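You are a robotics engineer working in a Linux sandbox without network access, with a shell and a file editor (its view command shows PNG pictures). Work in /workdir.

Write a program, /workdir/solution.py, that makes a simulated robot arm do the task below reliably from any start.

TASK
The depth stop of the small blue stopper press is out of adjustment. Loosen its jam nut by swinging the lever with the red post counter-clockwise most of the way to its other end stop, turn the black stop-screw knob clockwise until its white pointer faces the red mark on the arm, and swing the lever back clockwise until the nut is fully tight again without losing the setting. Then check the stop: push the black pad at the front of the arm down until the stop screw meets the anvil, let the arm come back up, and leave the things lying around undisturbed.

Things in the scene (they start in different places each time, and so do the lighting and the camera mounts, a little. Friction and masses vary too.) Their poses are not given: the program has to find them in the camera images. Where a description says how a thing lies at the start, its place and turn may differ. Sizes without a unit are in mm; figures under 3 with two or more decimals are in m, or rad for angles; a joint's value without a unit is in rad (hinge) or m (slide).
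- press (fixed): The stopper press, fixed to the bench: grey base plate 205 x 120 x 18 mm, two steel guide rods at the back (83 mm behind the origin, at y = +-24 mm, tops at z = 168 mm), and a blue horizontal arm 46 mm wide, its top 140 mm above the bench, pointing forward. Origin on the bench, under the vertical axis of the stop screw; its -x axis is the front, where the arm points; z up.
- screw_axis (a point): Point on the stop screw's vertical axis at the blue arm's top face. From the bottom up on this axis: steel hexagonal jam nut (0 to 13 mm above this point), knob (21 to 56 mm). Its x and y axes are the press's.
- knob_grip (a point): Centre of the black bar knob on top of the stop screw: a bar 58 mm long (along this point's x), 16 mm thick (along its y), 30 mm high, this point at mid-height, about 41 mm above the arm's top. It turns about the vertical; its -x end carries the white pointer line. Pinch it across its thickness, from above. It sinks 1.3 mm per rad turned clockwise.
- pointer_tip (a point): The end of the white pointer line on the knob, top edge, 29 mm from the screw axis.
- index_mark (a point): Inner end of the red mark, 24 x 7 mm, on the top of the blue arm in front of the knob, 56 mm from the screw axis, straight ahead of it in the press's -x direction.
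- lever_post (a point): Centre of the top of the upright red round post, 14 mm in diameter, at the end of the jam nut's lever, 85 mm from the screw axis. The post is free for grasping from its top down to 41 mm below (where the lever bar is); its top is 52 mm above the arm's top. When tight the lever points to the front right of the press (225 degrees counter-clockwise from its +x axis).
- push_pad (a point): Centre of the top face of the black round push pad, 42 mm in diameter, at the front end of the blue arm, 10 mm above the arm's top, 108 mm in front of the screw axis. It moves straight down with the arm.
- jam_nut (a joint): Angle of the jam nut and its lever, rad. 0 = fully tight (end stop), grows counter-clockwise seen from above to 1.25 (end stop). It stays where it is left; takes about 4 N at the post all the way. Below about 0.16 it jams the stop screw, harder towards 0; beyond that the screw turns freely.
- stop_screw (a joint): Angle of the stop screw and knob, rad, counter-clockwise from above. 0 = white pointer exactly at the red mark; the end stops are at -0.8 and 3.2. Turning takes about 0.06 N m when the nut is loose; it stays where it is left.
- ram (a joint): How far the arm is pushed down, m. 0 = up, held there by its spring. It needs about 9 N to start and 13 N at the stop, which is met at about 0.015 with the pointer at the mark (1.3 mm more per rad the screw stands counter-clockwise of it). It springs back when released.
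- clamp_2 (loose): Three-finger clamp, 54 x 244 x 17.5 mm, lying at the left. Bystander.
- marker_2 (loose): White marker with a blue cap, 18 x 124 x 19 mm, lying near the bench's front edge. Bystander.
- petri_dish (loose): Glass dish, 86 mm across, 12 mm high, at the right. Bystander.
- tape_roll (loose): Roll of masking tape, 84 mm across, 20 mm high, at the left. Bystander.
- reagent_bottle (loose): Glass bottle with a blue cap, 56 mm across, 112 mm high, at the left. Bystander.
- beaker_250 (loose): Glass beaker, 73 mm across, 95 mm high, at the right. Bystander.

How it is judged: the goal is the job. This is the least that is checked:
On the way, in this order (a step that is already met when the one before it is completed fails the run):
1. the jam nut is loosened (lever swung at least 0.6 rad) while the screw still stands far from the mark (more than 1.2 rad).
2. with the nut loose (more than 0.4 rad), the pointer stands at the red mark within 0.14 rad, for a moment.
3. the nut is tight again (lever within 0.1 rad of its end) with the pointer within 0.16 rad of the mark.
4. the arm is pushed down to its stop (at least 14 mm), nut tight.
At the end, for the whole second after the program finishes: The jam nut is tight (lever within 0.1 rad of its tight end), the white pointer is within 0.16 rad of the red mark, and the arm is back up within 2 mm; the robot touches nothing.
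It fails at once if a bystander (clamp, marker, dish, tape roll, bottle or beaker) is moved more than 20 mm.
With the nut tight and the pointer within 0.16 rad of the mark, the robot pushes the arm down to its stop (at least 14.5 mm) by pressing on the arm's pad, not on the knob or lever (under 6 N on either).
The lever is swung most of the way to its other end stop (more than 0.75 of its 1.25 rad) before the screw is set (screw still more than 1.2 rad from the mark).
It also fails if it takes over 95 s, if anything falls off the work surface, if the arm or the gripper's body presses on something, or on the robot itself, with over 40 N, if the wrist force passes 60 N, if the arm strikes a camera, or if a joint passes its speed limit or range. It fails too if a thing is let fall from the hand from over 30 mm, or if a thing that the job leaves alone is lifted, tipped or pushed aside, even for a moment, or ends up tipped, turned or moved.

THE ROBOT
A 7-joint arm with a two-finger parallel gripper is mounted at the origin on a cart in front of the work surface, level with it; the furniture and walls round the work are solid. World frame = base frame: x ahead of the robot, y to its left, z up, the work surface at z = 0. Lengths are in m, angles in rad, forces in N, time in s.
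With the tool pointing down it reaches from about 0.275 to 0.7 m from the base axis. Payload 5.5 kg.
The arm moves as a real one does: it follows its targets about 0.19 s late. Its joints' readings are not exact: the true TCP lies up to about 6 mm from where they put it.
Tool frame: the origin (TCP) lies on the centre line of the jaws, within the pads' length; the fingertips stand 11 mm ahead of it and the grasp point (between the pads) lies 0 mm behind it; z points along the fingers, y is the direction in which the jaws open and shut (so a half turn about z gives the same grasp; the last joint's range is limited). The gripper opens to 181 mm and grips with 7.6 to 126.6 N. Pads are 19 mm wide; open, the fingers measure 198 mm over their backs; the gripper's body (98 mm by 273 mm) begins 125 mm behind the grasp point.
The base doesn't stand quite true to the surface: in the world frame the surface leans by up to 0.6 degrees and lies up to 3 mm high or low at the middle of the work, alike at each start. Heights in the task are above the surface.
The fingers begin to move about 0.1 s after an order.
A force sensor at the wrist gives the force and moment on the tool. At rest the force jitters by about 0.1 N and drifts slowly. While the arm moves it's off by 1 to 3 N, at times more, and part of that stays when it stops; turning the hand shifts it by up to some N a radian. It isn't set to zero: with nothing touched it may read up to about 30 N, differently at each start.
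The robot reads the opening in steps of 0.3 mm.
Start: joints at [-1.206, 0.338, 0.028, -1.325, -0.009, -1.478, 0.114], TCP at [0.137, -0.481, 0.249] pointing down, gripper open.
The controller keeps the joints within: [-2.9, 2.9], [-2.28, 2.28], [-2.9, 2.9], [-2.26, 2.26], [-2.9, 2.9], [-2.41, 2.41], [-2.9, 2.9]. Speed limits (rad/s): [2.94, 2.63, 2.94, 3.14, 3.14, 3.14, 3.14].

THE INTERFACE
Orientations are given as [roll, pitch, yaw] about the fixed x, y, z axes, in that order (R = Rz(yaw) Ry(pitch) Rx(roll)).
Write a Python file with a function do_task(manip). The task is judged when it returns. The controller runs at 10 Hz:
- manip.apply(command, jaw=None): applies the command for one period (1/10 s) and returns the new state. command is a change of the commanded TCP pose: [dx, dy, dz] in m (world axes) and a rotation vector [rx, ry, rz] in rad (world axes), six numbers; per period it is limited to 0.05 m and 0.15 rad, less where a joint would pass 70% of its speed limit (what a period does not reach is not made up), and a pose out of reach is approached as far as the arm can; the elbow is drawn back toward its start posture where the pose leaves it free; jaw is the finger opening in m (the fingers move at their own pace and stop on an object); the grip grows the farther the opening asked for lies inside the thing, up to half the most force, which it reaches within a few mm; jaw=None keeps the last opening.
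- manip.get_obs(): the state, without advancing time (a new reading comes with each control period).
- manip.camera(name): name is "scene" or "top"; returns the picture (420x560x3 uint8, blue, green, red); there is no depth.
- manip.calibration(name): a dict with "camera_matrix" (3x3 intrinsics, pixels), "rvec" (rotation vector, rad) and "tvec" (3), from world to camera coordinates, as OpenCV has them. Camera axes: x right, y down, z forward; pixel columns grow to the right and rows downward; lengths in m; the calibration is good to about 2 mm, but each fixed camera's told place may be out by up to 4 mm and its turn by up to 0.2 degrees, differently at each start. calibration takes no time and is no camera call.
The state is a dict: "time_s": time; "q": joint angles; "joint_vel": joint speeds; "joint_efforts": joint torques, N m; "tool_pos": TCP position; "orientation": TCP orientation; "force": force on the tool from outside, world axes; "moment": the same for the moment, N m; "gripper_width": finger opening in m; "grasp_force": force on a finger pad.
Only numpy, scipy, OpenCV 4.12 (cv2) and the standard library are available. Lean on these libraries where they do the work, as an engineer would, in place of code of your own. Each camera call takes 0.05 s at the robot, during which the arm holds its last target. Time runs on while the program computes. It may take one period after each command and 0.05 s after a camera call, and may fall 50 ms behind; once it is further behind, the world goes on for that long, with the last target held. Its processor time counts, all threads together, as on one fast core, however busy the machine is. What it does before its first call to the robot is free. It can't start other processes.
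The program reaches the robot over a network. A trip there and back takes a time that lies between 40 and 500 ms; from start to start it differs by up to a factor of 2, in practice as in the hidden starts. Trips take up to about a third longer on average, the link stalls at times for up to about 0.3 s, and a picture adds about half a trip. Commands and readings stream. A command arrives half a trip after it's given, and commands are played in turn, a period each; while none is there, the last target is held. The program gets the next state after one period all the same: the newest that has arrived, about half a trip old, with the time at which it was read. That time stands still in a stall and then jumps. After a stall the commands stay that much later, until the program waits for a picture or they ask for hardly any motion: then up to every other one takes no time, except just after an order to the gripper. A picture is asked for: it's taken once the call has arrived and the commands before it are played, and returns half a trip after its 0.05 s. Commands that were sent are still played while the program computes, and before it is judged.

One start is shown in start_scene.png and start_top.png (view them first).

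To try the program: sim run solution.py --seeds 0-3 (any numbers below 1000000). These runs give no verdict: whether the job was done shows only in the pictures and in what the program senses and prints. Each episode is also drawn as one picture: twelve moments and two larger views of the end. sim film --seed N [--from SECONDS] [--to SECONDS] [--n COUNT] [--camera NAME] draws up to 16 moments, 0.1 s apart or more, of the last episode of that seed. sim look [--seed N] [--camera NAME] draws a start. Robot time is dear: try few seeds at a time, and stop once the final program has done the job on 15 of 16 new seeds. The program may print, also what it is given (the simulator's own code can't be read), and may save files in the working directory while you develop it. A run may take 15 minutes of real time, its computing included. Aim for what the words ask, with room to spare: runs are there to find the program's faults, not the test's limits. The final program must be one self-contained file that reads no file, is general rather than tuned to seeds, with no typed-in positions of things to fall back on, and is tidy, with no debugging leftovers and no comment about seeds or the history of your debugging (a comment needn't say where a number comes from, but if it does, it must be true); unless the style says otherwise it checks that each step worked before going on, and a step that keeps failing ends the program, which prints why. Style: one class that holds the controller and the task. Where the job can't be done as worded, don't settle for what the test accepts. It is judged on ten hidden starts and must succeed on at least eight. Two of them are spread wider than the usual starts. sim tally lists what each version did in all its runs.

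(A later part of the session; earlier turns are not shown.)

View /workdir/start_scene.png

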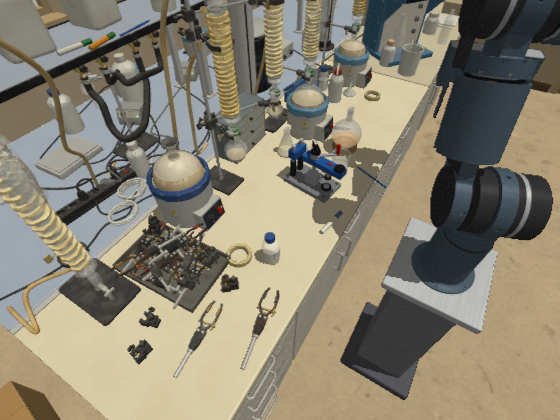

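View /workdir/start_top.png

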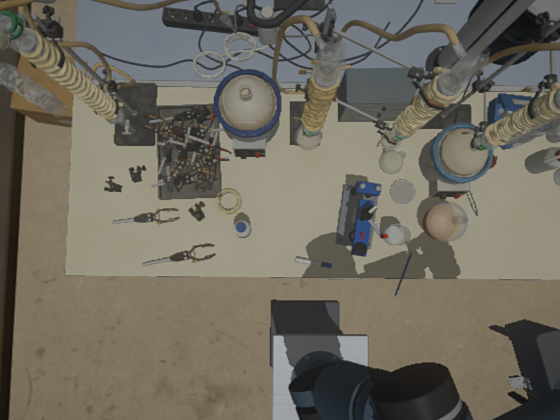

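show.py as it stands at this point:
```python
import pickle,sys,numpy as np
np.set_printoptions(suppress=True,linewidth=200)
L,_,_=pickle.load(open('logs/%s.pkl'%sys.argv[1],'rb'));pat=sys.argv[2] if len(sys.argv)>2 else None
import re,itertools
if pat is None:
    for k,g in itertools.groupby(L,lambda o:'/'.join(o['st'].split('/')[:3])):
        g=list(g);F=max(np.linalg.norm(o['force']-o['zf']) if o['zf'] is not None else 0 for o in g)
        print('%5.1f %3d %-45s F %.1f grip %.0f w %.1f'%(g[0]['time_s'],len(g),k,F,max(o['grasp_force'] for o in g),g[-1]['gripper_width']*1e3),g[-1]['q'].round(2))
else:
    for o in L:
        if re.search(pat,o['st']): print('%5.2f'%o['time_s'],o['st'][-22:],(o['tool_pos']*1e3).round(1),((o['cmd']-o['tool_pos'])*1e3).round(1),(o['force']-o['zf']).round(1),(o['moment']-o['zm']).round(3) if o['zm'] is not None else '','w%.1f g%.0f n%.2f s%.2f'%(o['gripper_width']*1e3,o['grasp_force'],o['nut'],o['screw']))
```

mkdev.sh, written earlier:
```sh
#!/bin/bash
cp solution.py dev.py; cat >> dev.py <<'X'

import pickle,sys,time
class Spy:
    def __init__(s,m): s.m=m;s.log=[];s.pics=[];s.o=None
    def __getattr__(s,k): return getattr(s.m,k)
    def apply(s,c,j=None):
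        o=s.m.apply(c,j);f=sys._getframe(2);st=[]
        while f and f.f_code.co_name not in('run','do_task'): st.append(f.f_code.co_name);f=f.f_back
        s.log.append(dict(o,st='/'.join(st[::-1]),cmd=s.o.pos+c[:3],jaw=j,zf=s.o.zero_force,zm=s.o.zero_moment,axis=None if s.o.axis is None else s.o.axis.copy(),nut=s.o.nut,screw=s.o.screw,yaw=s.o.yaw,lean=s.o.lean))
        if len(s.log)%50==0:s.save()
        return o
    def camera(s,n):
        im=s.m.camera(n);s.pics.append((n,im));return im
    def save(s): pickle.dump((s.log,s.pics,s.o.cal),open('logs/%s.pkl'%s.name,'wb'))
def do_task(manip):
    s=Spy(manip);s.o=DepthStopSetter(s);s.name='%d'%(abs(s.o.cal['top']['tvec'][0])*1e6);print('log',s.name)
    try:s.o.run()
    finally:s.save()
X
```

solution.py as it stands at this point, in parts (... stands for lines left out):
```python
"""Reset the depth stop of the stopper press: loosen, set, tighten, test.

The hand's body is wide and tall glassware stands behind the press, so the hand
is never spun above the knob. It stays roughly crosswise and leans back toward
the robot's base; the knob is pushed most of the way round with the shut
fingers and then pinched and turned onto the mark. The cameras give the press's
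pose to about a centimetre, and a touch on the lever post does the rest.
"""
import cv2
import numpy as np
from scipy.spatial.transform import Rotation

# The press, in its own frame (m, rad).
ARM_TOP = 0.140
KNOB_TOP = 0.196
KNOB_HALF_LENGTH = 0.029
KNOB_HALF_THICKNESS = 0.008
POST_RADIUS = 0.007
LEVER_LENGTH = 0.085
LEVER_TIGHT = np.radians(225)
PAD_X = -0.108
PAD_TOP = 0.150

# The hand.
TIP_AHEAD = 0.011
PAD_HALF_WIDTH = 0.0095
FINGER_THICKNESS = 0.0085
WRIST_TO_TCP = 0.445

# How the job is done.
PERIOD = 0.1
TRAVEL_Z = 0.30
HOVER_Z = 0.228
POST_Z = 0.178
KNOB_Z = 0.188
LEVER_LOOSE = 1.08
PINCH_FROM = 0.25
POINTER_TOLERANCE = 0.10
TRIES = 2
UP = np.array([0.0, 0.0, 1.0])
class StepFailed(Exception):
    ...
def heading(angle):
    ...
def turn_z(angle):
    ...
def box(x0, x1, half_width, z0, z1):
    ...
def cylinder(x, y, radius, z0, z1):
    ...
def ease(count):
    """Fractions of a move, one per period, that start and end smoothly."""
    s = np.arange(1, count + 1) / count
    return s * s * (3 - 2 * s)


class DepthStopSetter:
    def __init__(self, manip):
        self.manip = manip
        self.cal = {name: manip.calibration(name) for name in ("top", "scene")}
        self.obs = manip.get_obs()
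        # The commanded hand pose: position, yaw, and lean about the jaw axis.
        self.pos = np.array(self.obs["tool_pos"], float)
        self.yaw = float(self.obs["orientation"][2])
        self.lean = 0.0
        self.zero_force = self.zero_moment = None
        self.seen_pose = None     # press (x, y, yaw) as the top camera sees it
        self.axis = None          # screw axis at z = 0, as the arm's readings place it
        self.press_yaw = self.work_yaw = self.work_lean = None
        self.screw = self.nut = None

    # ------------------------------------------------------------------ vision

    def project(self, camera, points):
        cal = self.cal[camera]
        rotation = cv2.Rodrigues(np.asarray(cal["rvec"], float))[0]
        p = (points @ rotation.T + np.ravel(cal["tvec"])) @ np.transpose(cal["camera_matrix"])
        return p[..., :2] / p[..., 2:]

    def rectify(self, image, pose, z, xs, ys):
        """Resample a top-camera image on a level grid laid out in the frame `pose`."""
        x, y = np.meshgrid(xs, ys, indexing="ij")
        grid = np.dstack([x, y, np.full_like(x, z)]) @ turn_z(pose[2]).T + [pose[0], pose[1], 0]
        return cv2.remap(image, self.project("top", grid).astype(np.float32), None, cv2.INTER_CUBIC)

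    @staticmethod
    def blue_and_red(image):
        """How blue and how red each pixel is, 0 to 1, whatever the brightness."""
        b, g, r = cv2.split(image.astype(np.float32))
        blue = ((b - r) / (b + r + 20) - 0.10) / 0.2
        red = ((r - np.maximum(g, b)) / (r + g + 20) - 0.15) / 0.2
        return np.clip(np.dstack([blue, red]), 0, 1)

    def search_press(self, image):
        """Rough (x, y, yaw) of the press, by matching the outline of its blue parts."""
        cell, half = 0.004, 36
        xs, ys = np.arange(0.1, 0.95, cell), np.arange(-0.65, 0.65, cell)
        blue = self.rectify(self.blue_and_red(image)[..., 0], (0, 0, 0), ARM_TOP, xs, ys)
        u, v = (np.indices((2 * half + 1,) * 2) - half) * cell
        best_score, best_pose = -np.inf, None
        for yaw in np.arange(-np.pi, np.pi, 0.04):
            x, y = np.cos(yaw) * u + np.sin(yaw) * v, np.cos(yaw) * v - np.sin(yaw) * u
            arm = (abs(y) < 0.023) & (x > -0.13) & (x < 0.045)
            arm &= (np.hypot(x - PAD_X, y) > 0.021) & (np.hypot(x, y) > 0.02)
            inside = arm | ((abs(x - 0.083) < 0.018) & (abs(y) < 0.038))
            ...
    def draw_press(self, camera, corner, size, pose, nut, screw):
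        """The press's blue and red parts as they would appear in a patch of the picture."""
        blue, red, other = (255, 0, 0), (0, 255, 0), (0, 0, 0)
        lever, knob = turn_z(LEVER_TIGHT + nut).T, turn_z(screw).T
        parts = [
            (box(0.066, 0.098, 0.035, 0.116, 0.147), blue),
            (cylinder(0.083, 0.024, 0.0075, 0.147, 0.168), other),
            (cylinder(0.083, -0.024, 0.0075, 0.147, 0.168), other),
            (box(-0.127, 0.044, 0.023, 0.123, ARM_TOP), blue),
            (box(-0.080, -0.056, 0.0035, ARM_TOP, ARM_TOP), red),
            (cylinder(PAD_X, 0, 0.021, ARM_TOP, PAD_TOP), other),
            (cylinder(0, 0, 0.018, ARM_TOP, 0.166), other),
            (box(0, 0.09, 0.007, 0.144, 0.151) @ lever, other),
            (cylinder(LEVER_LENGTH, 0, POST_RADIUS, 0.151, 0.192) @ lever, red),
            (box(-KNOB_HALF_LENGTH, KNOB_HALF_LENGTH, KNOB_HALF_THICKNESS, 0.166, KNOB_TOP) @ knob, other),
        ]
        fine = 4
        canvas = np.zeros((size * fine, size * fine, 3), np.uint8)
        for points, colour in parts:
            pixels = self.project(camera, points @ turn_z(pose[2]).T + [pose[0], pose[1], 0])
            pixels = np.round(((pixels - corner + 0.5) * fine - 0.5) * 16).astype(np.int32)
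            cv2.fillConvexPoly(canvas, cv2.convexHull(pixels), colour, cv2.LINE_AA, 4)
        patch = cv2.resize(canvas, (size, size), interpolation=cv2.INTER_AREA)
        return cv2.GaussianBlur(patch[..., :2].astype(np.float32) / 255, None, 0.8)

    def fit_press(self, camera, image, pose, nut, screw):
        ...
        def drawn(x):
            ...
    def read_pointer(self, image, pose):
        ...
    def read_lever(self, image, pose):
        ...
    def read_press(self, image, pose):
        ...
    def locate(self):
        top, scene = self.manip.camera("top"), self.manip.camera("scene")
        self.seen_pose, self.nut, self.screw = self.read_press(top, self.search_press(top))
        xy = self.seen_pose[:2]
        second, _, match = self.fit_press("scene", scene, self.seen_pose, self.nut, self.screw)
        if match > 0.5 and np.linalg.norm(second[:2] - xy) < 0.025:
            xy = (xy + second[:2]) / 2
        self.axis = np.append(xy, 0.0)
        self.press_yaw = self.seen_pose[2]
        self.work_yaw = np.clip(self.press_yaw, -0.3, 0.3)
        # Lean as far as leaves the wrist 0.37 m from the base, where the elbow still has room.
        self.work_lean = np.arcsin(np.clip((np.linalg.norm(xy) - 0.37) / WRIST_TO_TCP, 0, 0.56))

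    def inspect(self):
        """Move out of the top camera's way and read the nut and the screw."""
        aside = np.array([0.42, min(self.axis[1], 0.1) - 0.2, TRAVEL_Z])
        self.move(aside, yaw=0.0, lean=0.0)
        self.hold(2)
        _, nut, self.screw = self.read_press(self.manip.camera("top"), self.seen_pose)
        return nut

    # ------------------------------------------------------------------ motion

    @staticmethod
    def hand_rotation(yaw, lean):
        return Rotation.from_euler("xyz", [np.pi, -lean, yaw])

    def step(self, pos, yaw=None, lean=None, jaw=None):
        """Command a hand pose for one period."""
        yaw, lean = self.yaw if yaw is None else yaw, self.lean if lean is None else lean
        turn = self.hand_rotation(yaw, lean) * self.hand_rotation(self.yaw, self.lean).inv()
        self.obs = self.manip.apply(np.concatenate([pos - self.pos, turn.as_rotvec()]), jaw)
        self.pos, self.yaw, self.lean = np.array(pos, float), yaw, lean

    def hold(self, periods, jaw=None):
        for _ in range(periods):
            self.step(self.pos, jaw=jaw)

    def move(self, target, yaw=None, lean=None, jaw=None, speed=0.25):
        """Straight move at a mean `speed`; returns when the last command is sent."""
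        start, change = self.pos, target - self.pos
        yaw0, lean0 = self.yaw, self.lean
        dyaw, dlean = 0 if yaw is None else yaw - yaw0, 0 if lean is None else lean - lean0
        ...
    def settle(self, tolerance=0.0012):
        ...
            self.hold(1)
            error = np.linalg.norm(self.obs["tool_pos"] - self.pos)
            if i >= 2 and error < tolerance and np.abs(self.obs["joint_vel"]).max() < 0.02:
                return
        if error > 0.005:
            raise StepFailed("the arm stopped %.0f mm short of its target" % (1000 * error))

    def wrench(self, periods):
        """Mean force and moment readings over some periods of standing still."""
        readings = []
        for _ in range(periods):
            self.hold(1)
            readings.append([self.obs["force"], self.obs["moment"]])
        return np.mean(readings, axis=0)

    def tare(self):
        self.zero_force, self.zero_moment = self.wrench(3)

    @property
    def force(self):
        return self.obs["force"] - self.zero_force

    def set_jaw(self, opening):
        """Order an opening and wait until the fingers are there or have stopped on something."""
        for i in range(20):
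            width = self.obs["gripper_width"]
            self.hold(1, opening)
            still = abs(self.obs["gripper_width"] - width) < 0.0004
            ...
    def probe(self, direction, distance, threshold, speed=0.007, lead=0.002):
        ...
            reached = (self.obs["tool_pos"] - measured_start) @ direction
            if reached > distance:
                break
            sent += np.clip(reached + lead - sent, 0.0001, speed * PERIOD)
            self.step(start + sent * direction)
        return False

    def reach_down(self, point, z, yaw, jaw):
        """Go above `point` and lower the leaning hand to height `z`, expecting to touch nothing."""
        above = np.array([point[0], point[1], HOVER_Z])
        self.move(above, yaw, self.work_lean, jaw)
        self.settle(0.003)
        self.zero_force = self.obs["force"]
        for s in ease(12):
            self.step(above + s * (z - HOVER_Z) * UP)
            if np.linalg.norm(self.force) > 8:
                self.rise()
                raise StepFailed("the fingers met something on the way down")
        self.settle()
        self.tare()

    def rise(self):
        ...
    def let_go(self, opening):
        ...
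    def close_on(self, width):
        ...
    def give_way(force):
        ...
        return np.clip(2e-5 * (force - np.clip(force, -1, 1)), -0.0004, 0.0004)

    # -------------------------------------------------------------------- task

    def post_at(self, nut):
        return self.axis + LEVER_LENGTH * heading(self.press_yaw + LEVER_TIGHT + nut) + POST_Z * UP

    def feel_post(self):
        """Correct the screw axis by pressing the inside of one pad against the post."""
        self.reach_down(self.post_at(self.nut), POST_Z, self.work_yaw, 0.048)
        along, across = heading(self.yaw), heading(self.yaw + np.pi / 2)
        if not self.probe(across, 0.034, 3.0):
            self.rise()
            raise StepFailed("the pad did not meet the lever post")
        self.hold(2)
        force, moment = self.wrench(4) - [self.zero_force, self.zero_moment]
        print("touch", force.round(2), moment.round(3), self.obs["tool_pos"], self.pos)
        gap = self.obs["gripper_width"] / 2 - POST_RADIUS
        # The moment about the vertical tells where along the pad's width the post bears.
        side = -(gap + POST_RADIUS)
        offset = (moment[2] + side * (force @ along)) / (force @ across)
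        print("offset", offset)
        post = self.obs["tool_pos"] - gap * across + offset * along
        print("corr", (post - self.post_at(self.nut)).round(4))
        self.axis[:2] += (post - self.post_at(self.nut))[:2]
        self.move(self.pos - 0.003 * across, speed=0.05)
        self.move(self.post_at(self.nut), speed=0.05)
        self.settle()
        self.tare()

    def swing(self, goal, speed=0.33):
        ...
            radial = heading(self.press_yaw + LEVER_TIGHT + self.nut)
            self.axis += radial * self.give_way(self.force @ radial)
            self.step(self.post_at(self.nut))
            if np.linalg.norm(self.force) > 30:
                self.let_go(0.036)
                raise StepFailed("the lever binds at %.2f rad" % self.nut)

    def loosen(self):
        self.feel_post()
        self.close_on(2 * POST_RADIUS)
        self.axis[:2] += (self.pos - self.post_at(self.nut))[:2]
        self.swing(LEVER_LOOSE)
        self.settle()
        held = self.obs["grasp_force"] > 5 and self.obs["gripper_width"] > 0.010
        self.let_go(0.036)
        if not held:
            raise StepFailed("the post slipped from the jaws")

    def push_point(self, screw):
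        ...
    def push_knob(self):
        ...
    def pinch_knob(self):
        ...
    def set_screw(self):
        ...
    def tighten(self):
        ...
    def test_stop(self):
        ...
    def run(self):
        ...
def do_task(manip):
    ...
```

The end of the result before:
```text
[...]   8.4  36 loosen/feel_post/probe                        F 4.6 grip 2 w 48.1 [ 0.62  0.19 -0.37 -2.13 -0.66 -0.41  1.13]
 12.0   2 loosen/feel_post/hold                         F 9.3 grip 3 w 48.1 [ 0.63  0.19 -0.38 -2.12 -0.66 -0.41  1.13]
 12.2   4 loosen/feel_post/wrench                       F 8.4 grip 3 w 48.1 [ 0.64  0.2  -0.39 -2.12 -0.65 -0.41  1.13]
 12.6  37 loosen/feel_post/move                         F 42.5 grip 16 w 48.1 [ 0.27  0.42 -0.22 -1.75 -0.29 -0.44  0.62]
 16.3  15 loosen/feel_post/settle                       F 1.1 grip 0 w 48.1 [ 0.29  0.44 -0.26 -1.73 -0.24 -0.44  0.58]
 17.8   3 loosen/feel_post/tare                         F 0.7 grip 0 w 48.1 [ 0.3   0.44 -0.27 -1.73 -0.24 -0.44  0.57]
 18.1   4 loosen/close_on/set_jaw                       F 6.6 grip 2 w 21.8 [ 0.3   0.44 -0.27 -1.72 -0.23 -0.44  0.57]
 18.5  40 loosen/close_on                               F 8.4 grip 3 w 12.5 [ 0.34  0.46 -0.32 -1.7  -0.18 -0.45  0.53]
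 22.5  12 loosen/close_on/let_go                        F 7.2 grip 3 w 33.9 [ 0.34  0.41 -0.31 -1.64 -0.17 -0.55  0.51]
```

```bash
cd /workdir; python3 show.py 152148 'feel_post/(reach_down/(settle|tare)|probe|hold|wrench)'; python3 - <<'E'
import pickle,numpy as np
L,_,_=pickle.load(open('logs/152148.pkl','rb'))
for o in L[20:125:4]:print(o['time_s'],o['q'].round(2))
E
sim film --seed 0 --from 8 --to 13 --n 4
```

```text
2.6 [-0.45  0.09  0.33 -1.49 -0.03 -1.56  0.2 ]
3.0 [-0.36  0.08  0.29 -1.53 -0.04 -1.46  0.23]
3.4 [-0.2  -0.02  0.25 -1.8  -0.12 -1.07  0.4 ]
3.8 [-0.05 -0.06  0.25 -2.09 -0.4  -0.67  0.78]
4.2 [ 0.02 -0.05  0.22 -2.17 -0.54 -0.57  0.94]
4.6 [ 0.07 -0.04  0.17 -2.17 -0.55 -0.57  0.95]
5.0 [ 0.12 -0.03  0.12 -2.15 -0.56 -0.57  0.95]
5.4 [ 0.16 -0.02  0.08 -2.14 -0.56 -0.57  0.95]
5.8 [ 0.2  -0.    0.04 -2.14 -0.59 -0.55  0.98]
6.2 [ 0.24  0.04 -0.01 -2.19 -0.66 -0.48  1.06]
6.6 [ 0.3   0.08 -0.08 -2.21 -0.74 -0.41  1.14]
7.0 [ 0.34  0.1  -0.12 -2.22 -0.75 -0.4   1.15]
7.4 [ 0.37  0.1  -0.15 -2.2  -0.74 -0.4   1.14]
7.8 [ 0.4   0.11 -0.18 -2.2  -0.73 -0.4   1.13]
8.2 [ 0.42  0.12 -0.21 -2.19 -0.72 -0.4   1.13]
8.6 [ 0.45  0.13 -0.23 -2.18 -0.71 -0.4   1.12]
9.0 [ 0.47  0.14 -0.25 -2.17 -0.7  -0.4   1.12]
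9.4 [ 0.5   0.14 -0.27 -2.17 -0.7  -0.4   1.13]
9.8 [ 0.52  0.15 -0.29 -2.16 -0.69 -0.4   1.13]
10.2 [ 0.54  0.16 -0.31 -2.15 -0.69 -0.4   1.13]
10.6 [ 0.56  0.17 -0.32 -2.15 -0.68 -0.4   1.13]
11.0 [ 0.58  0.17 -0.34 -2.14 -0.67 -0.4   1.13]
11.4 [ 0.6   0.18 -0.35 -2.13 -0.67 -0.4   1.13]
11.8 [ 0.62  0.19 -0.37 -2.13 -0.66 -0.4   1.13]
12.2 [ 0.63  0.19 -0.38 -2.12 -0.65 -0.41  1.13]
12.6 [ 0.65  0.2  -0.39 -2.12 -0.65 -0.41  1.13]
13.0 [ 0.65  0.2  -0.4  -2.12 -0.64 -0.4   1.12]
picture: /workdir/pics/part_0_0.png
Traceback (most recent call last):
  File "/workdir/show.py", line 11, in <module>
    if re.search(pat,o['st']): print('%5.2f'%o['time_s'],o['st'][-22:],(o['tool_pos']*1e3).round(1),((o['cmd']-o['tool_pos'])*1e3).round(1),(o['force']-o['zf']).round(1),(o['moment']-o['zm']).round(3) if o['zm'] is not None else '','w%.1f g%.0f n%.2f s%.2f'%(o['gripper_width']*1e3,o['grasp_force'],o['nut'],o['screw']))
                                                                                                                                             ~~~~~~~~~~^~~~~~~~
TypeError: unsupported operand type(s) for -: 'float' and 'NoneType'
```

```bash
cd /workdir; sed -i "s/(o\['force'\]-o\['zf'\]).round(1),(o/(o['force']-(0 if o['zf'] is None else o['zf'])).round(1),(o/" show.py; python3 show.py 152148 'feel_post/(reach_down/(settle|tare)|probe|hold|wrench)'
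```

View /workdir/pics/part_0_0.png

```text
 3.90 reach_down/settle/hold [552.1 -47.1 233.1] [ 5.4  8.4 -5.1] [  3.    6.2 -12.7]  w48.1 g0 n0.03 s2.39
 4.00 reach_down/settle/hold [556.9 -40.3 232.7] [ 0.6  1.6 -4.7] [  2.6   7.9 -11.9]  w48.1 g0 n0.03 s2.39
 4.10 reach_down/settle/hold [558.9 -38.2 232.6] [-1.4 -0.5 -4.6] [  3.1   6.9 -11.4]  w48.1 g0 n0.03 s2.39
 4.20 reach_down/settle/hold [558.7 -39.1 231.2] [-1.2  0.4 -3.2] [  3.    6.4 -11.5]  w48.1 g0 n0.03 s2.39
 4.30 reach_down/settle/hold [558.  -39.5 229.6] [-0.5  0.8 -1.6] [  3.3   6.4 -11.7]  w48.1 g0 n0.03 s2.39
 4.40 reach_down/settle/hold [556.9 -39.4 228. ] [ 0.6  0.7 -0. ] [  2.6   6.5 -11.8]  w48.1 g0 n0.03 s2.39
 4.50 reach_down/settle/hold [555.7 -39.6 226.6] [1.8 0.9 1.4] [  3.1   6.4 -11.5]  w48.1 g0 n0.03 s2.39
 4.60 reach_down/settle/hold [554.4 -39.9 225.2] [3.1 1.2 2.8] [  2.3   6.4 -12.3]  w48.1 g0 n0.03 s2.39
 4.70 reach_down/settle/hold [555.1 -39.6 225.9] [2.4 0.9 2.1] [  2.7   6.5 -11.4]  w48.1 g0 n0.03 s2.39
 4.80 reach_down/settle/hold [556.5 -39.1 227.3] [1.  0.4 0.7] [  2.9   6.5 -11.7]  w48.1 g0 n0.03 s2.39
 4.90 reach_down/settle/hold [557.1 -38.9 227.8] [0.4 0.2 0.2] [  3.    6.5 -11.7]  w48.1 g0 n0.03 s2.39
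 5.00 reach_down/settle/hold [557.4 -38.8 228.1] [ 0.1  0.1 -0.1] [  2.8   6.5 -11.8]  w48.1 g0 n0.03 s2.39
 5.10 reach_down/settle/hold [557.6 -38.7 228.3] [-0.1  0.  -0.3] [  2.7   6.4 -11.8]  w48.1 g0 n0.03 s2.39
 5.20 reach_down/settle/hold [557.8 -38.6 228.5] [-0.3 -0.1 -0.5] [  2.6   6.3 -11.8]  w48.1 g0 n0.03 s2.39
 5.30 reach_down/settle/hold [557.9 -38.6 228.5] [-0.4 -0.1 -0.5] [  2.9   6.4 -11.7]  w48.1 g0 n0.03 s2.39
 6.60 reach_down/settle/hold [557.3 -39.3 180.5] [ 0.2  0.6 -2.5] [-0.1 -0.1  0. ]  w48.1 g0 n0.03 s2.39
 6.70 reach_down/settle/hold [557.3 -39.2 179. ] [ 0.2  0.5 -1. ] [0.4 0.4 0.2]  w48.1 g0 n0.03 s2.39
 6.80 reach_down/settle/hold [556.9 -39.1 178.1] [ 0.7  0.4 -0.1] [-0.3  0.3  0.2]  w48.1 g0 n0.03 s2.39
 6.90 reach_down/settle/hold [556.1 -39.3 177.4] [1.4 0.6 0.6] [-0.2  0.2  0.7]  w48.1 g0 n0.03 s2.39
 7.00 reach_down/settle/hold [555.3 -39.7 176.6] [2.3 1.  1.4] [-0.2  0.4  0.2]  w48.1 g0 n0.03 s2.39
 7.10 reach_down/settle/hold [554.6 -40.1 176. ] [2.9 1.4 2. ] [-0.5  0.3 -0.1]  w48.1 g0 n0.03 s2.39
 7.20 reach_down/settle/hold [555.8 -39.8 177. ] [1.7 1.  1. ] [0.1 0.5 0.2]  w48.1 g0 n0.03 s2.39
 7.30 reach_down/settle/hold [556.8 -39.4 177.8] [0.7 0.7 0.2] [ 0.3  0.  -0. ]  w48.1 g0 n0.03 s2.39
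 7.40 reach_down/settle/hold [557.  -39.3 178. ] [ 0.5  0.6 -0. ] [ 0.2 -0.1  0.2]  w48.1 g0 n0.03 s2.39
 7.50 reach_down/settle/hold [557.2 -39.2 178.2] [ 0.3  0.5 -0.2] [ 0.3 -0.1  0. ]  w48.1 g0 n0.03 s2.39
 7.60 reach_down/settle/hold [557.3 -39.1 178.3] [ 0.2  0.4 -0.3] [ 0.4  0.  -0. ]  w48.1 g0 n0.03 s2.39
 7.70 reach_down/settle/hold [557.4 -39.1 178.3] [ 0.1  0.4 -0.3] [ 0.4  0.1 -0. ]  w48.1 g0 n0.03 s2.39
 7.80 reach_down/settle/hold [557.4 -39.1 178.3] [ 0.1  0.4 -0.3] [ 0.5  0.3 -0. ]  w48.1 g0 n0.03 s2.39
 7.90 reach_down/settle/hold [557.5 -39.  178.4] [ 0.   0.3 -0.4] [ 0.4  0.2 -0.1]  w48.1 g0 n0.03 s2.39
 8.00 reach_down/settle/hold [557.5 -39.  178.4] [ 0.   0.3 -0.4] [0.4 0.2 0. ]  w48.1 g0 n0.03 s2.39
 8.10 _down/tare/wrench/hold [557.5 -39.  178.4] [-0.   0.3 -0.4] [0.6 0.4 0.1]  w48.1 g0 n0.03 s2.39
 8.20 _down/tare/wrench/hold [557.5 -39.  178.4] [-0.   0.3 -0.4] [ 0.5  0.1 -0. ]  w48.1 g0 n0.03 s2.39
 8.30 _down/tare/wrench/hold [557.6 -39.  178.4] [-0.1  0.3 -0.4] [ 0.5  0.2 -0.1]  w48.1 g0 n0.03 s2.39
 8.40 loosen/feel_post/probe [557.5 -39.  178.4] [ 0.2  1.  -0.4] [-0.1 -0.2  0. ] [-0.006  0.005  0.004] w48.1 g0 n0.03 s2.39
 8.50 loosen/feel_post/probe [557.6 -38.9 178.4] [ 0.4  1.6 -0.4] [ 0.  -0.1  0. ] [0.002 0.021 0.002] w48.1 g0 n0.03 s2.39
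 8.60 loosen/feel_post/probe [557.7 -38.5 178.4] [ 0.4  1.7 -0.4] [-0.1 -0.3 -0.1] [-0.002 -0.003  0.011] w48.1 g0 n0.03 s2.39
 8.70 loosen/feel_post/probe [558.  -37.8 178.5] [ 0.3  1.5 -0.5] [-0.4 -0.2  0.2] [ 0.002  0.009 -0.012] w48.1 g0 n0.03 s2.39
 8.80 loosen/feel_post/probe [558.2 -37.1 178.5] [ 0.3  1.4 -0.5] [-0.2 -0.1  0.1] [ 0.004  0.015 -0.002] w48.1 g0 n0.03 s2.39
 8.90 loosen/feel_post/probe [558.4 -36.5 178.5] [ 0.3  1.5 -0.5] [-0.5 -0.2  0. ] [-0.008  0.03   0.013] w48.1 g0 n0.03 s2.39
 9.00 loosen/feel_post/probe [558.7 -35.8 178.5] [ 0.2  1.5 -0.5] [-0.6 -0.4  0.3] [0.003 0.021 0.   ] w48.1 g0 n0.03 s2.39
 9.10 loosen/feel_post/probe [558.9 -35.1 178.6] [ 0.1  1.4 -0.6] [-0.8 -0.3  0.1] [-0.009  0.011  0.013] w48.1 g0 n0.03 s2.39
 9.20 loosen/feel_post/probe [559.2 -34.3 178.6] [ 0.1  1.4 -0.6] [-0.5 -0.5  0.2] [-0.01   0.012 -0.014] w48.1 g0 n0.03 s2.39
 9.30 loosen/feel_post/probe [559.5 -33.5 178.6] [-0.   1.2 -0.6] [-0.6 -0.4  0.4] [-0.009  0.007  0.011] w48.1 g0 n0.03 s2.39
 9.40 loosen/feel_post/probe [559.8 -32.7 178.7] [-0.1  1.1 -0.7] [-0.5 -0.2  0.3] [-0.003  0.001  0.015] w48.1 g0 n0.03 s2.39
 9.50 loosen/feel_post/probe [560.1 -32.  178.7] [-0.2  1.1 -0.7] [-0.5 -0.3 -0. ] [-0.011  0.02   0.   ] w48.1 g0 n0.03 s2.39
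 9.60 loosen/feel_post/probe [560.3 -31.3 178.7] [-0.2  1.1 -0.7] [-0.3 -0.2  0.4] [ 0.011 -0.001  0.017] w48.1 g0 n0.03 s2.39
 9.70 loosen/feel_post/probe [560.2 -31.1 178.5] [ 0.2  1.5 -0.5] [-0.6 -0.6  0.1] [-0.027  0.003 -0.006] w48.1 g0 n0.03 s2.39
 9.80 loosen/feel_post/probe [560.3 -30.5 178.5] [ 0.2  1.6 -0.5] [-0.5 -0.4  0.1] [-0.013  0.005  0.006] w48.1 g0 n0.03 s2.39
 9.90 loosen/feel_post/probe [560.4 -30.  178.5] [ 0.3  1.7 -0.5] [-0.7 -0.4  0.4] [-0.031 -0.006 -0.009] w48.1 g0 n0.03 s2.39
10.00 loosen/feel_post/probe [560.6 -29.4 178.5] [ 0.3  1.6 -0.5] [-0.6 -0.6  0.3] [-0.018  0.004 -0.   ] w48.1 g0 n0.03 s2.39
10.10 loosen/feel_post/probe [560.7 -28.8 178.5] [ 0.3  1.6 -0.5] [-0.5 -0.3  0.5] [-0.002 -0.003  0.006] w48.1 g0 n0.03 s2.39
10.20 loosen/feel_post/probe [560.9 -28.2 178.4] [ 0.4  1.6 -0.4] [-0.5 -0.3  0.3] [-0.01   0.     0.001] w48.1 g0 n0.03 s2.39
10.30 loosen/feel_post/probe [561.1 -27.6 178.4] [ 0.4  1.6 -0.4] [-0.4 -0.5  0.4] [-0.004  0.001 -0.006] w48.1 g0 n0.03 s2.39
10.40 loosen/feel_post/probe [561.2 -27.1 178.4] [ 0.4  1.6 -0.4] [-0.5 -0.2  0.3] [-0.007 -0.     0.008] w48.1 g0 n0.03 s2.39
10.50 loosen/feel_post/probe [561.4 -26.5 178.4] [ 0.4  1.6 -0.4] [-0.5 -0.   0.4] [0.001 0.015 0.022] w48.1 g0 n0.03 s2.39
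10.60 loosen/feel_post/probe [561.6 -25.9 178.4] [ 0.4  1.6 -0.4] [-0.3 -0.2  0.5] [-0.009  0.017  0.003] w48.1 g0 n0.03 s2.39
10.70 loosen/feel_post/probe [561.8 -25.3 178.4] [ 0.4  1.6 -0.4] [-0.2 -0.2  0.4] [0.001 0.005 0.   ] w48.1 g0 n0.03 s2.39
10.80 loosen/feel_post/probe [561.9 -24.8 178.4] [ 0.4  1.6 -0.4] [-0.6 -0.3  0.4] [ 0.004  0.004 -0.005] w48.1 g0 n0.03 s2.39
10.90 loosen/feel_post/probe [562.1 -24.2 178.4] [ 0.4  1.6 -0.4] [-0.4 -0.1  0.5] [-0.004  0.005  0.016] w48.1 g0 n0.03 s2.39
11.00 loosen/feel_post/probe [562.3 -23.6 178.4] [ 0.4  1.6 -0.4] [-0.3 -0.1 -0. ] [-0.007  0.013  0.013] w48.1 g0 n0.03 s2.39
11.10 loosen/feel_post/probe [562.5 -23.  178.4] [ 0.4  1.6 -0.4] [-0.6 -0.5  0. ] [-0.013  0.014  0.02 ] w48.1 g0 n0.03 s2.39
11.20 loosen/feel_post/probe [562.6 -22.5 178.4] [ 0.4  1.6 -0.4] [-0.7 -0.1 -0.1] [-0.002  0.012  0.013] w48.1 g0 n0.03 s2.39
11.30 loosen/feel_post/probe [562.8 -21.9 178.4] [ 0.4  1.6 -0.4] [-0.9 -0.4  0.1] [-0.007  0.022  0.003] w48.1 g0 n0.03 s2.39
11.40 loosen/feel_post/probe [563.  -21.3 178.4] [ 0.4  1.6 -0.4] [-0.9 -0.3  0.1] [-0.004  0.031  0.006] w48.1 g0 n0.03 s2.39
11.50 loosen/feel_post/probe [563.2 -20.8 178.4] [ 0.4  1.6 -0.4] [-0.8 -0.2 -0.3] [-0.008  0.03   0.007] w48.1 g0 n0.03 s2.39
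11.60 loosen/feel_post/probe [563.4 -20.2 178.4] [ 0.4  1.6 -0.4] [-0.8 -0.1  0.1] [0.013 0.014 0.005] w48.1 g0 n0.03 s2.39
11.70 loosen/feel_post/probe [563.5 -19.7 178.4] [ 0.4  1.7 -0.4] [-0.6 -0.3  0. ] [-0.013  0.025  0.007] w48.1 g0 n0.03 s2.39
11.80 loosen/feel_post/probe [563.6 -19.4 178.4] [ 0.5  1.9 -0.4] [ 0.  -2.6  0.6] [-0.586 -0.113 -0.302] w48.1 g1 n0.03 s2.39
11.90 loosen/feel_post/probe [563.6 -19.2 178.4] [ 0.6  2.  -0.4] [-1.2 -4.3  1.3] [-1.009  0.048 -0.604] w48.1 g2 n0.03 s2.39
12.00 loosen/feel_post/hold [563.6 -19.1 178.3] [ 0.6  1.9 -0.3] [-4.2 -5.3  4. ] [-1.436  0.359 -0.977] w48.1 g3 n0.03 s2.39
12.10 loosen/feel_post/hold [563.6 -18.9 178.3] [ 0.6  1.7 -0.3] [-5.3 -5.7  5. ] [-1.577  0.429 -1.085] w48.1 g3 n0.03 s2.39
12.20 /feel_post/wrench/hold [563.6 -18.9 178.3] [ 0.6  1.7 -0.3] [-4.4 -5.4  4.8] [-1.501  0.297 -0.996] w48.1 g3 n0.03 s2.39
12.30 /feel_post/wrench/hold [563.6 -18.9 178.3] [ 0.6  1.7 -0.3] [-3.7 -4.8  4.2] [-1.386  0.149 -0.868] w48.1 g3 n0.03 s2.39
12.40 /feel_post/wrench/hold [563.5 -18.9 178.3] [ 0.6  1.7 -0.3] [-2.6 -4.4  3.9] [-1.261 -0.031 -0.739] w48.1 g2 n0.03 s2.39
12.50 /feel_post/wrench/hold [563.5 -18.9 178.3] [ 0.7  1.7 -0.3] [-1.7 -4.2  3.7] [-1.205 -0.136 -0.673] w48.1 g2 n0.03 s2.39
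```

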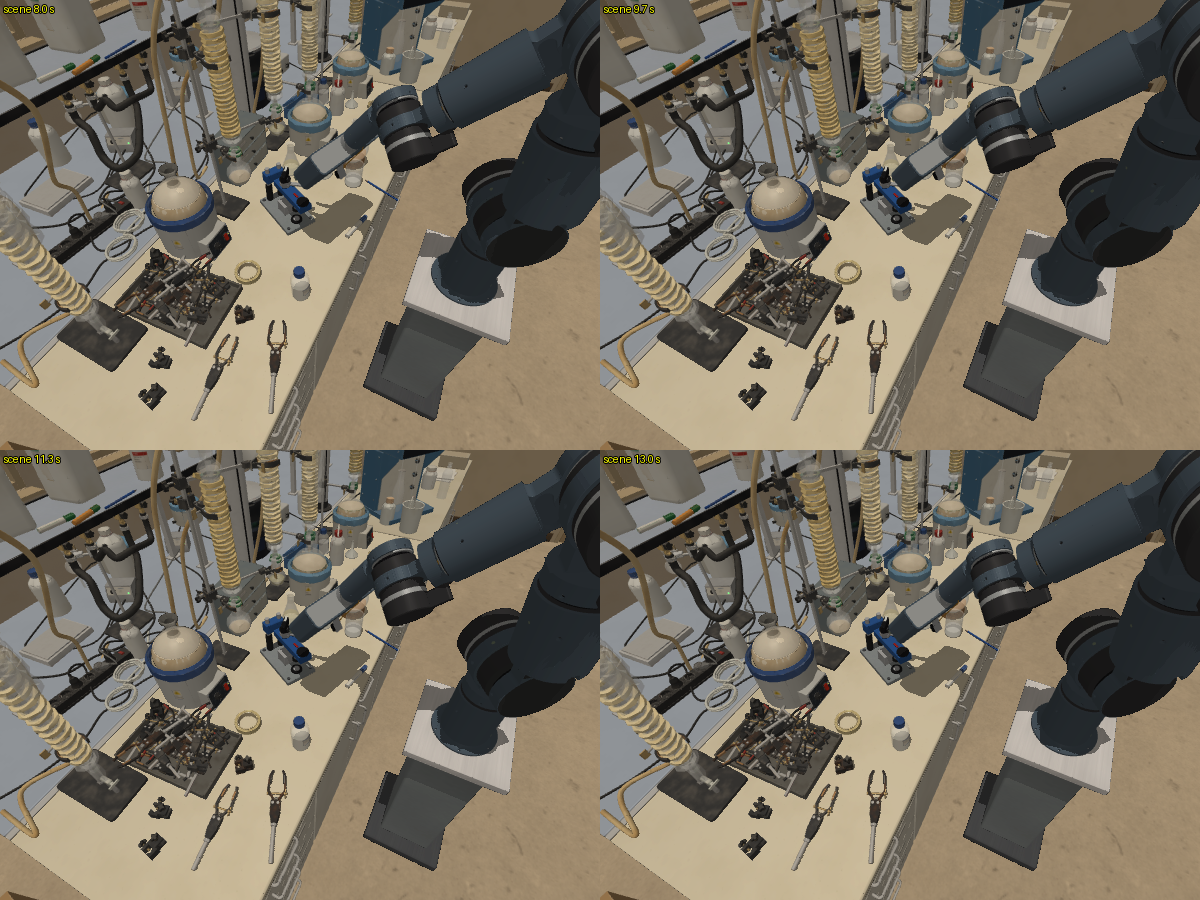

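```bash
cd /workdir; cp solution.py exp3.py; cat >> exp3.py <<'E'

def do_task(m):
    s=DepthStopSetter(m);s.locate();s.work_lean=0;s.work_yaw=0
    s.move(np.array([0.42, s.axis[1] - 0.1, TRAVEL_Z]), yaw=0, jaw=0.048, speed=0.3)
    P=s.post_at(s.nut);s.reach_down(P,POST_Z,0,.048);X,Y=heading(0),heading(np.pi/2);print('P',P,s.press_yaw,s.nut)
    def touch(d,name):
        p0=s.pos;ok=s.probe(d,.035,2.5);p=s.obs['tool_pos'];f=s.force;s.hold(3);print(name,ok,(p*1e3).round(1),f.round(1),s.force.round(1),s.obs['gripper_width'],s.obs['time_s'])
        s.move(s.pos-d*.004,speed=.05);return p
    def go(p,j=None): s.move(p,speed=.08,jaw=j);s.settle();s.tare()
    p=touch(Y,'inner+y');P[1]=p[1]-.017
    go(P);go(P+.032*X);s.set_jaw(0);p=touch(-X,'back');P[0]=p[0]-.0165
    go(P+.03*X-.025*Y);go(P-.022*Y);touch(Y,'outer+y')
    go(P-.03*X-.025*Y);go(P-.022*X);touch(X,'front')
    s.rise();s.move(P+[0,0,.035]);s.settle();s.tare();touch(-UP,'top');s.rise()
E
sim run exp3.py --seeds 2
```

```text
seed 2: ran (36.72 s, 0.41 s of it while the program computed)
  peaks (forces smoothed over 0.04 s; joint_speed as a share of its limit): {'wrist_N': 15.38, 'joint_speed': 0.19}
  printed:
    P [0.54859474 0.01908184 0.178     ] -0.07347253249073557 0.027171525256708285
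    inner+y True [548.6  35.2 178.5] [ 0.6 -4.2 -0.3] [-1.7 -6.5  0.6] 0.048094 12.0583
    back True [561.5  18.  178.5] [ 5.  -0.2 -2.6] [ 7.9  2.  -4.3] 0.000346 19.4583
    outer+y True [545.    3.2 178.6] [-0.7 -6.6  1.1] [ -2.3 -13.3   2.2] 0.000346 24.2583
    front True [528.9  18.8 178.4] [-2.9  1.3  1.8] [-5.1 -0.   2.5] 0.000346 28.9583
    top True [545.2  18.  203.5] [-0.7 -0.5  4.2] [-2.  -1.6  9.1] 0.000346 34.4583
seed 2 drawn, picture: /workdir/pics/film_16_2.png
1 run
```

```bash
cd /workdir; python3 - <<'E'
s=open('solution.py').read()
s=s.replace('''is never spun above the knob. It stays roughly crosswise and leans back toward
the robot's base; the knob is pushed most of the way round with the shut
fingers and then pinched and turned onto the mark. The cameras give the press's
pose to about a centimetre, and a touch on the lever post does the rest.''','''is never spun above the knob. It stays crosswise, leaning back where it would
stick out beyond the work area; the knob is pushed most of the way round with
the shut fingers and then pinched into line with the mark. The cameras give the
press's place to about a centimetre; two touches on the lever post do the rest.''')
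s=s.replace('''WRIST_TO_TCP = 0.445
''','''BODY_BEHIND = 0.125
BODY_HALF_LENGTH = 0.137
BODY_HALF_WIDTH = 0.040
WORK_AREA_X = 0.70
MAX_LEAN = 0.56
''')
s=s.replace("KNOB_TOP = 0.196\n","KNOB_TOP = 0.196\nPOST_TOP = 0.192\n").replace("POST_RADIUS, 0.151, 0.192)","POST_RADIUS, 0.151, POST_TOP)")
s=s.replace("self.zero_force = self.zero_moment = None","self.zero_force = None").replace("self.press_yaw = self.work_yaw = self.work_lean = None","self.press_yaw = None")
a=s.index("        self.work_yaw = np.clip(self.press_yaw");b=s.index("    def inspect")
s=s[:a]+"\n"+s[b:]
a=s.index("    def wrench");b=s.index("    @property")
s=s[:a]+'''    def tare(self):
        readings = [self.obs["force"]]
        for _ in range(2):
            self.hold(1)
            readings.append(self.obs["force"])
        self.zero_force = np.mean(readings, axis=0)

'''+s[b:]
s=s.replace('''    def step(self, pos''','''    @staticmethod
    def lean_for(x, yaw=0.0):
        """The least lean that keeps the hand's body inside the work area with the TCP at `x`."""
        lean = np.linspace(0, MAX_LEAN, 57)
        front = BODY_HALF_WIDTH * np.cos(lean) - BODY_BEHIND * np.sin(lean)
        corner = x + BODY_HALF_LENGTH * abs(np.sin(yaw)) + front * np.cos(yaw)
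        return min(lean[corner <= WORK_AREA_X], default=MAX_LEAN)

    @staticmethod
    def finger_edges(lean, depth):
        """Back and front edge of the fingers, from the TCP, beside a part whose top is `depth` above it."""
        c, s = np.cos(lean), np.sin(lean)
        return -(PAD_HALF_WIDTH + depth * s) / c, TIP_AHEAD * s + PAD_HALF_WIDTH * c

    def step(self, pos''')
s=s.replace('''def reach_down(self, point, z, yaw, jaw):
        """Go above `point` and lower the leaning hand to height `z`, expecting to touch nothing."""
        above = np.array([point[0], point[1], HOVER_Z])
        self.move(above, yaw, self.work_lean, jaw)
        self.settle(0.003)
        self.zero_force = self.obs["force"]
        for s in ease(12):
            self.step(above + s * (z - HOVER_Z) * UP)''','''def reach_down(self, point, yaw, lean, jaw):
        """Go above `point` and lower the hand to it, expecting to touch nothing."""
        above = np.array([point[0], point[1], HOVER_Z])
        self.move(above, yaw, lean, jaw)
        self.hold(3)
        self.zero_force = self.obs["force"]
        for s in ease(12):
            self.step(above + s * (point - above))''')
a=s.index("    def feel_post");b=s.index("    def swing")
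s=s[:a]+'''    def touch_post(self, direction, distance):
        """Creep up to the post and return where the TCP is on touching it."""
        if not self.probe(direction, distance, 3.0):
            raise StepFailed("the fingers did not meet the lever post")
        touched = np.array(self.obs["tool_pos"])
        self.move(touched - 0.005 * direction, speed=0.05)
        return touched

    def feel_post(self):
        """Correct the screw axis by touching the post: with a pad's face for y, the fingers' edge for x."""
        ahead, left = heading(0), heading(np.pi / 2)
        # Touch from the side that presses the lever toward its tight stop or along its length.
        side = 1 if self.press_yaw > -0.3 else -1
        post = self.post_at(self.nut)
        self.reach_down(post, 0.0, self.lean_for(post[0] + 0.032 * max(side, 0)), 0.048)
        post[1] = self.touch_post(left, 0.034)[1] - self.obs["gripper_width"] / 2 + POST_RADIUS

        back, front = self.finger_edges(self.lean, POST_TOP - POST_Z)
        standoff = side * POST_RADIUS - (back if side > 0 else front)
        self.move(post + (standoff + side * 0.015) * ahead, speed=0.06)
        self.hold(2)
        self.set_jaw(0.0)
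        self.tare()
        post[0] = self.touch_post(-side * ahead, 0.030)[0] - standoff
        print("corr", (post - self.post_at(self.nut)).round(4))
        self.axis += post - self.post_at(self.nut)
        self.set_jaw(0.036)

'''+s[b:]
a=s.index("    def loosen");b=s.index("def do_task")
s=s[:a]+'''    def lever_lean(self):
        return self.lean_for(self.post_at(LEVER_LOOSE)[0])

    def loosen(self):
        self.feel_post()
        self.move(self.post_at(self.nut), lean=self.lever_lean(), speed=0.06)
        self.settle()
        self.tare()
        self.close_on(2 * POST_RADIUS)
        self.axis += self.pos - self.post_at(self.nut)
        self.swing(LEVER_LOOSE)
        self.hold(3)
        held = self.obs["grasp_force"] > 5 and self.obs["gripper_width"] > 0.010
        self.let_go(0.036)
        if not held:
            raise StepFailed("the post slipped from the jaws")

    def push_point(self, screw, lean):
        """Where the TCP is when the shut fingers bear clockwise on the knob's plain end."""
        back, front = self.finger_edges(lean, KNOB_TOP - KNOB_Z)
        x, y = np.meshgrid(np.linspace(back, front, 25), np.linspace(-FINGER_THICKNESS, FINGER_THICKNESS, 21))
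        along, outward = heading(self.press_yaw + screw), heading(self.press_yaw + screw + np.pi / 2)
        u, v = x * along[0] + y * along[1], x * outward[0] + y * outward[1]
        # The fingers' leading corner goes near the bar's end, where it has most leverage.
        radius = 0.022 - np.average(u, weights=np.exp(-v / 0.002))
        clearance = KNOB_HALF_THICKNESS - v[u + radius <= KNOB_HALF_LENGTH].min()
        return self.axis + radius * along + clearance * outward + KNOB_Z * UP

    def push_knob(self):
        start, lean = self.screw, self.lean_for(self.axis[0] + 0.03)
        clear = 0.010 * heading(self.press_yaw + start + np.pi / 2)
        self.reach_down(self.push_point(start, lean) + clear, 0.0, lean, 0.0)
        self.move(self.push_point(start, lean), speed=0.025)
        for s in ease(int((start - PINCH_FROM) / (0.6 * PERIOD)) + 4):
            self.screw = start + s * (PINCH_FROM - start)
            self.step(self.push_point(self.screw, lean))
            if np.linalg.norm(self.force) > 20:
                raise StepFailed("the knob binds at %.2f rad" % self.screw)
        self.hold(1)
        self.move(self.pos + 0.004 * heading(self.press_yaw + self.screw + np.pi / 2), speed=0.05)
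        self.rise()

    def pinch_knob(self):
        """Shut the jaws in line with the mark: the flat pads turn the bar into that line."""
        self.reach_down(self.axis + KNOB_Z * UP, self.press_yaw, self.lean_for(self.axis[0], self.press_yaw), 0.048)
        self.set_jaw(0.030)
        self.close_on(2 * KNOB_HALF_THICKNESS)
        print("pinch", (self.pos - self.axis).round(4), self.lean)
        self.let_go(0.036)

    def set_screw(self):
        if self.screw > PINCH_FROM + 0.2:
            self.push_knob()
        self.pinch_knob()
        nut = self.inspect()
        print("inspect", nut, self.screw)
        if abs(self.screw) > POINTER_TOLERANCE:
            raise StepFailed("the pointer stands %.2f rad from the mark" % self.screw)

    def tighten(self):
        self.reach_down(self.post_at(self.nut), 0.0, self.lever_lean(), 0.036)
        self.close_on(2 * POST_RADIUS)
        self.swing(0.08)
        self.hold(2)
        home = self.probe(heading(self.press_yaw + LEVER_TIGHT - np.pi / 2), 0.014, 11.0)
        d = self.obs["tool_pos"] - self.axis
        print("home", (np.arctan2(d[1], d[0]) - self.press_yaw - LEVER_TIGHT + np.pi) % (2 * np.pi) - np.pi)
        self.step(np.array(self.obs["tool_pos"]))
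        self.let_go(0.036)
        if not home:
            raise StepFailed("the lever did not meet its tight end stop")

    def test_stop(self):
        pad = self.axis + PAD_X * heading(self.press_yaw)
        self.move(pad + HOVER_Z * UP, yaw=0.0, lean=0.0, jaw=0.0)
        self.move(pad + (PAD_TOP + TIP_AHEAD + 0.010) * UP, speed=0.1)
        self.settle()
        self.tare()
        if not self.probe(-UP, 0.022, 4.0, speed=0.01, lead=0.003):
            raise StepFailed("the fingers did not meet the pad")
        top = self.obs["tool_pos"][2]
        stopped = self.probe(-UP, 0.022, 22.0, speed=0.008)
        self.hold(4)
        travel = top - self.obs["tool_pos"][2]
        print("pad", top, travel, self.force)
        self.move(self.pos + 0.022 * UP, speed=0.025)
        self.rise()
        if not stopped or travel < 0.012:
            raise StepFailed("the arm went down %.1f mm without meeting its stop" % (1000 * travel))

    def run(self):
        try:
            self.locate()
            print("seen", self.seen_pose, self.axis, self.nut, self.screw)
            self.move(np.array([0.42, self.axis[1] - 0.1, TRAVEL_Z]), yaw=0.0, jaw=0.048, speed=0.3)
            self.loosen()
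            self.set_screw()
            self.tighten()
            self.test_stop()
            nut = self.inspect()
            print("Done: nut at %.2f rad, pointer at %.2f rad." % (nut, self.screw))
        except StepFailed as failure:
            print("Stopped:", failure)


'''+s[b:]
open('solution.py','w').write(s)
E
sed -i 's/zm=s.o.zero_moment/zm=None/' mkdev.sh; ./mkdev.sh; sim run dev.py --seeds 0;  python3 show.py 152148
```

```text
seed 0: ran (64.89 s, 0.83 s of it while the program computed)
  peaks (forces smoothed over 0.04 s; joint_speed as a share of its limit): {'wrist_N': 57.07, 'joint_speed': 0.37}
  printed:
    log 152148
    seen [ 0.64292197 -0.01411027 -0.52909398] [ 0.63904776 -0.01470702  0.        ] 0.029941577273421 2.390000000000003
    corr [-0.0004  0.0051  0.    ]
    pinch [-0.0004 -0.0007  0.188 ] 0.39
    inspect 1.0272648969665172 0.07000000000000084
    home 0.16677090899055358
    pad 0.16167693062137117 0.016686300691690914 [-13.79075389   4.58807316  54.37808946]
    Done: nut at 0.14 rad, pointer at 0.06 rad.
seed 0 drawn, picture: /workdir/pics/film_17_0.png
1 run
  0.6  25 move                                          F 0.0 grip 0 w 48.1 [-0.45  0.09  0.32 -1.49 -0.03 -1.56 -0.09]
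  3.1  42 loosen/feel_post/reach_down                   F 1.8 grip 0 w 48.1 [-0.07  0.48  0.14 -1.31 -0.07 -1.36  0.08]
  7.3  45 loosen/feel_post/touch_post                   F 5.1 grip 2 w 48.1 [ 0.02  0.49  0.08 -1.3  -0.04 -1.36  0.09]
 11.8   9 loosen/feel_post/move                         F 1.4 grip 0 w 48.1 [ 0.01  0.44  0.05 -1.38 -0.02 -1.32  0.06]
 12.7   2 loosen/feel_post/hold                         F 0.4 grip 0 w 48.1 [ 0.01  0.43  0.04 -1.39 -0.02 -1.32  0.05]
 12.9   5 loosen/feel_post/set_jaw                      F 0.7 grip 0 w 0.7 [ 0.01  0.43  0.04 -1.4  -0.02 -1.32  0.05]
 13.4   2 loosen/feel_post/tare                         F 0.4 grip 0 w 0.3 [ 0.01  0.43  0.04 -1.4  -0.02 -1.32  0.05]
 13.6  34 loosen/feel_post/touch_post                   F 12.4 grip 5 w 0.3 [ 0.01  0.46  0.05 -1.34 -0.02 -1.34  0.05]
 17.0   5 loosen/feel_post/set_jaw                      F 0.7 grip 0 w 36.0 [ 0.01  0.45  0.04 -1.36 -0.02 -1.33  0.05]
 17.5   7 loosen/move                                   F 0.8 grip 0 w 36.0 [ 0.    0.48  0.05 -1.31 -0.02 -1.35  0.05]
 18.2   3 loosen/settle/hold                            F 0.7 grip 0 w 36.0 [-0.    0.49  0.06 -1.29 -0.03 -1.36  0.06]
 18.5   2 loosen/tare/hold                              F 0.5 grip 0 w 36.0 [-0.    0.49  0.06 -1.29 -0.03 -1.36  0.06]
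 18.7   4 loosen/close_on/set_jaw                       F 0.3 grip 0 w 21.1 [-0.    0.49  0.06 -1.29 -0.03 -1.36  0.06]
 19.1  13 loosen/close_on                               F 3.9 grip 54 w 13.1 [-0.    0.49  0.06 -1.29 -0.03 -1.36  0.06]
 20.4  35 loosen/swing                                  F 19.4 grip 55 w 13.1 [-0.13  0.64  0.14 -1.03 -0.08 -1.48 -0.01]
 23.9   3 loosen/hold                                   F 15.6 grip 54 w 13.1 [-0.13  0.65  0.14 -1.03 -0.09 -1.48 -0.01]
 24.2   4 loosen/let_go/set_jaw                         F 15.4 grip 54 w 35.6 [-0.13  0.65  0.15 -1.03 -0.09 -1.48 -0.01]
 24.6   8 loosen/let_go/rise                            F 1.4 grip 0 w 36.0 [-0.14  0.64  0.17 -0.93 -0.1  -1.58 -0.  ]
 25.4  28 set_screw/push_knob/reach_down                F 1.5 grip 0 w 0.3 [ 0.04  0.51  0.09 -1.24 -0.06 -1.31  0.13]
 28.2   8 set_screw/push_knob/move                      F 0.7 grip 0 w 0.3 [ 0.05  0.52  0.09 -1.22 -0.05 -1.32  0.14]
 29.0  39 set_screw/push_knob                           F 4.0 grip 1 w 0.3 [ 0.01  0.66  0.16 -0.99 -0.11 -1.43  0.15]
 32.9   1 set_screw/push_knob/hold                      F 3.4 grip 1 w 0.3 [ 0.01  0.66  0.16 -0.98 -0.11 -1.43  0.15]
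 33.0   4 set_screw/push_knob/move                      F 3.3 grip 1 w 0.3 [ 0.01  0.66  0.16 -0.98 -0.11 -1.43  0.15]
 33.4   7 set_screw/push_knob/rise                      F 1.2 grip 0 w 0.3 [ 0.01  0.66  0.18 -0.91 -0.12 -1.5   0.15]
 34.1  34 set_screw/pinch_knob/reach_down               F 1.4 grip 0 w 48.1 [ 0.37  0.44 -0.16 -1.53 -0.25 -0.9   0.89]
 37.5   5 set_screw/pinch_knob/set_jaw                  F 0.3 grip 0 w 30.1 [ 0.37  0.44 -0.16 -1.53 -0.25 -0.9   0.89]
 38.0  17 set_screw/pinch_knob/close_on                 F 10.2 grip 58 w 16.6 [ 0.36  0.44 -0.15 -1.54 -0.26 -0.9   0.89]
 39.7  12 set_screw/pinch_knob/let_go                   F 11.0 grip 58 w 36.0 [ 0.35  0.41 -0.14 -1.5  -0.26 -0.96  0.88]
 40.9  16 set_screw/inspect/move                        F 2.0 grip 0 w 36.0 [-0.25  0.26 -0.07 -1.3   0.03 -1.53 -0.26]
 42.5   2 set_screw/inspect/hold                        F 1.7 grip 0 w 36.0 [-0.29  0.27 -0.06 -1.27  0.03 -1.58 -0.34]
 43.2  13 tighten/reach_down/move                       F 1.6 grip 0 w 36.0 [-0.15  0.6   0.14 -0.95 -0.08 -1.59 -0.04]
 44.5   3 tighten/reach_down/hold                       F 1.5 grip 0 w 36.0 [-0.14  0.64  0.16 -0.9  -0.1  -1.61 -0.01]
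 44.8  12 tighten/reach_down                            F 1.2 grip 0 w 36.0 [-0.13  0.65  0.15 -1.01 -0.09 -1.49 -0.01]
 46.0   3 tighten/reach_down/settle                     F 1.2 grip 0 w 36.0 [-0.13  0.65  0.15 -1.02 -0.09 -1.48 -0.01]
 46.3   2 tighten/reach_down/tare                       F 0.7 grip 0 w 36.0 [-0.13  0.65  0.15 -1.02 -0.09 -1.47 -0.01]
 46.5   4 tighten/close_on/set_jaw                      F 0.3 grip 0 w 21.1 [-0.13  0.65  0.15 -1.03 -0.09 -1.47 -0.01]
 46.9  13 tighten/close_on                              F 6.3 grip 54 w 13.1 [-0.14  0.65  0.15 -1.03 -0.09 -1.47 -0.01]
 48.2  34 tighten/swing                                 F 21.0 grip 56 w 13.1 [-0.03  0.5   0.09 -1.28 -0.05 -1.36  0.06]
 51.6   2 tighten/hold                                  F 17.5 grip 56 w 13.1 [-0.03  0.5   0.09 -1.29 -0.05 -1.36  0.06]
 51.8   1 tighten                                       F 17.2 grip 55 w 13.1 [-0.03  0.5   0.09 -1.29 -0.05 -1.36  0.06]
 51.9   5 tighten/let_go/set_jaw                        F 17.5 grip 55 w 35.6 [-0.03  0.5   0.08 -1.29 -0.04 -1.36  0.05]
 52.4   8 tighten/let_go/rise                           F 1.3 grip 0 w 36.0 [-0.04  0.48  0.09 -1.21 -0.04 -1.45  0.05]
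 53.2  16 test_stop/move                                F 1.6 grip 0 w 0.3 [ 0.13  0.46  0.09 -1.31 -0.04 -1.37  0.22]
 54.8   4 test_stop/settle/hold                         F 0.7 grip 0 w 0.3 [ 0.14  0.47  0.07 -1.34 -0.04 -1.33  0.21]
 55.2   2 test_stop/tare/hold                           F 0.3 grip 0 w 0.3 [ 0.14  0.47  0.07 -1.34 -0.03 -1.33  0.21]
 55.4  36 test_stop/probe                               F 28.6 grip 14 w 0.3 [ 0.15  0.5   0.05 -1.38 -0.02 -1.26  0.2 ]
 59.0   4 test_stop/hold                                F 56.3 grip 27 w 0.3 [ 0.16  0.5   0.04 -1.39 -0.02 -1.26  0.2 ]
 59.4  12 test_stop/move                                F 57.3 grip 28 w 0.3 [ 0.16  0.49  0.04 -1.36 -0.02 -1.29  0.2 ]
 60.6   9 test_stop/rise/move                           F 14.0 grip 5 w 0.3 [ 0.14  0.46  0.06 -1.26 -0.03 -1.43  0.21]
 61.5  15 inspect/move                                  F 2.4 grip 0 w 0.3 [-0.23  0.28 -0.06 -1.29  0.01 -1.57 -0.28]
 63.0   2 inspect/hold                                  F 1.2 grip 0 w 0.3 [-0.28  0.28 -0.07 -1.28  0.02 -1.59 -0.34]
```

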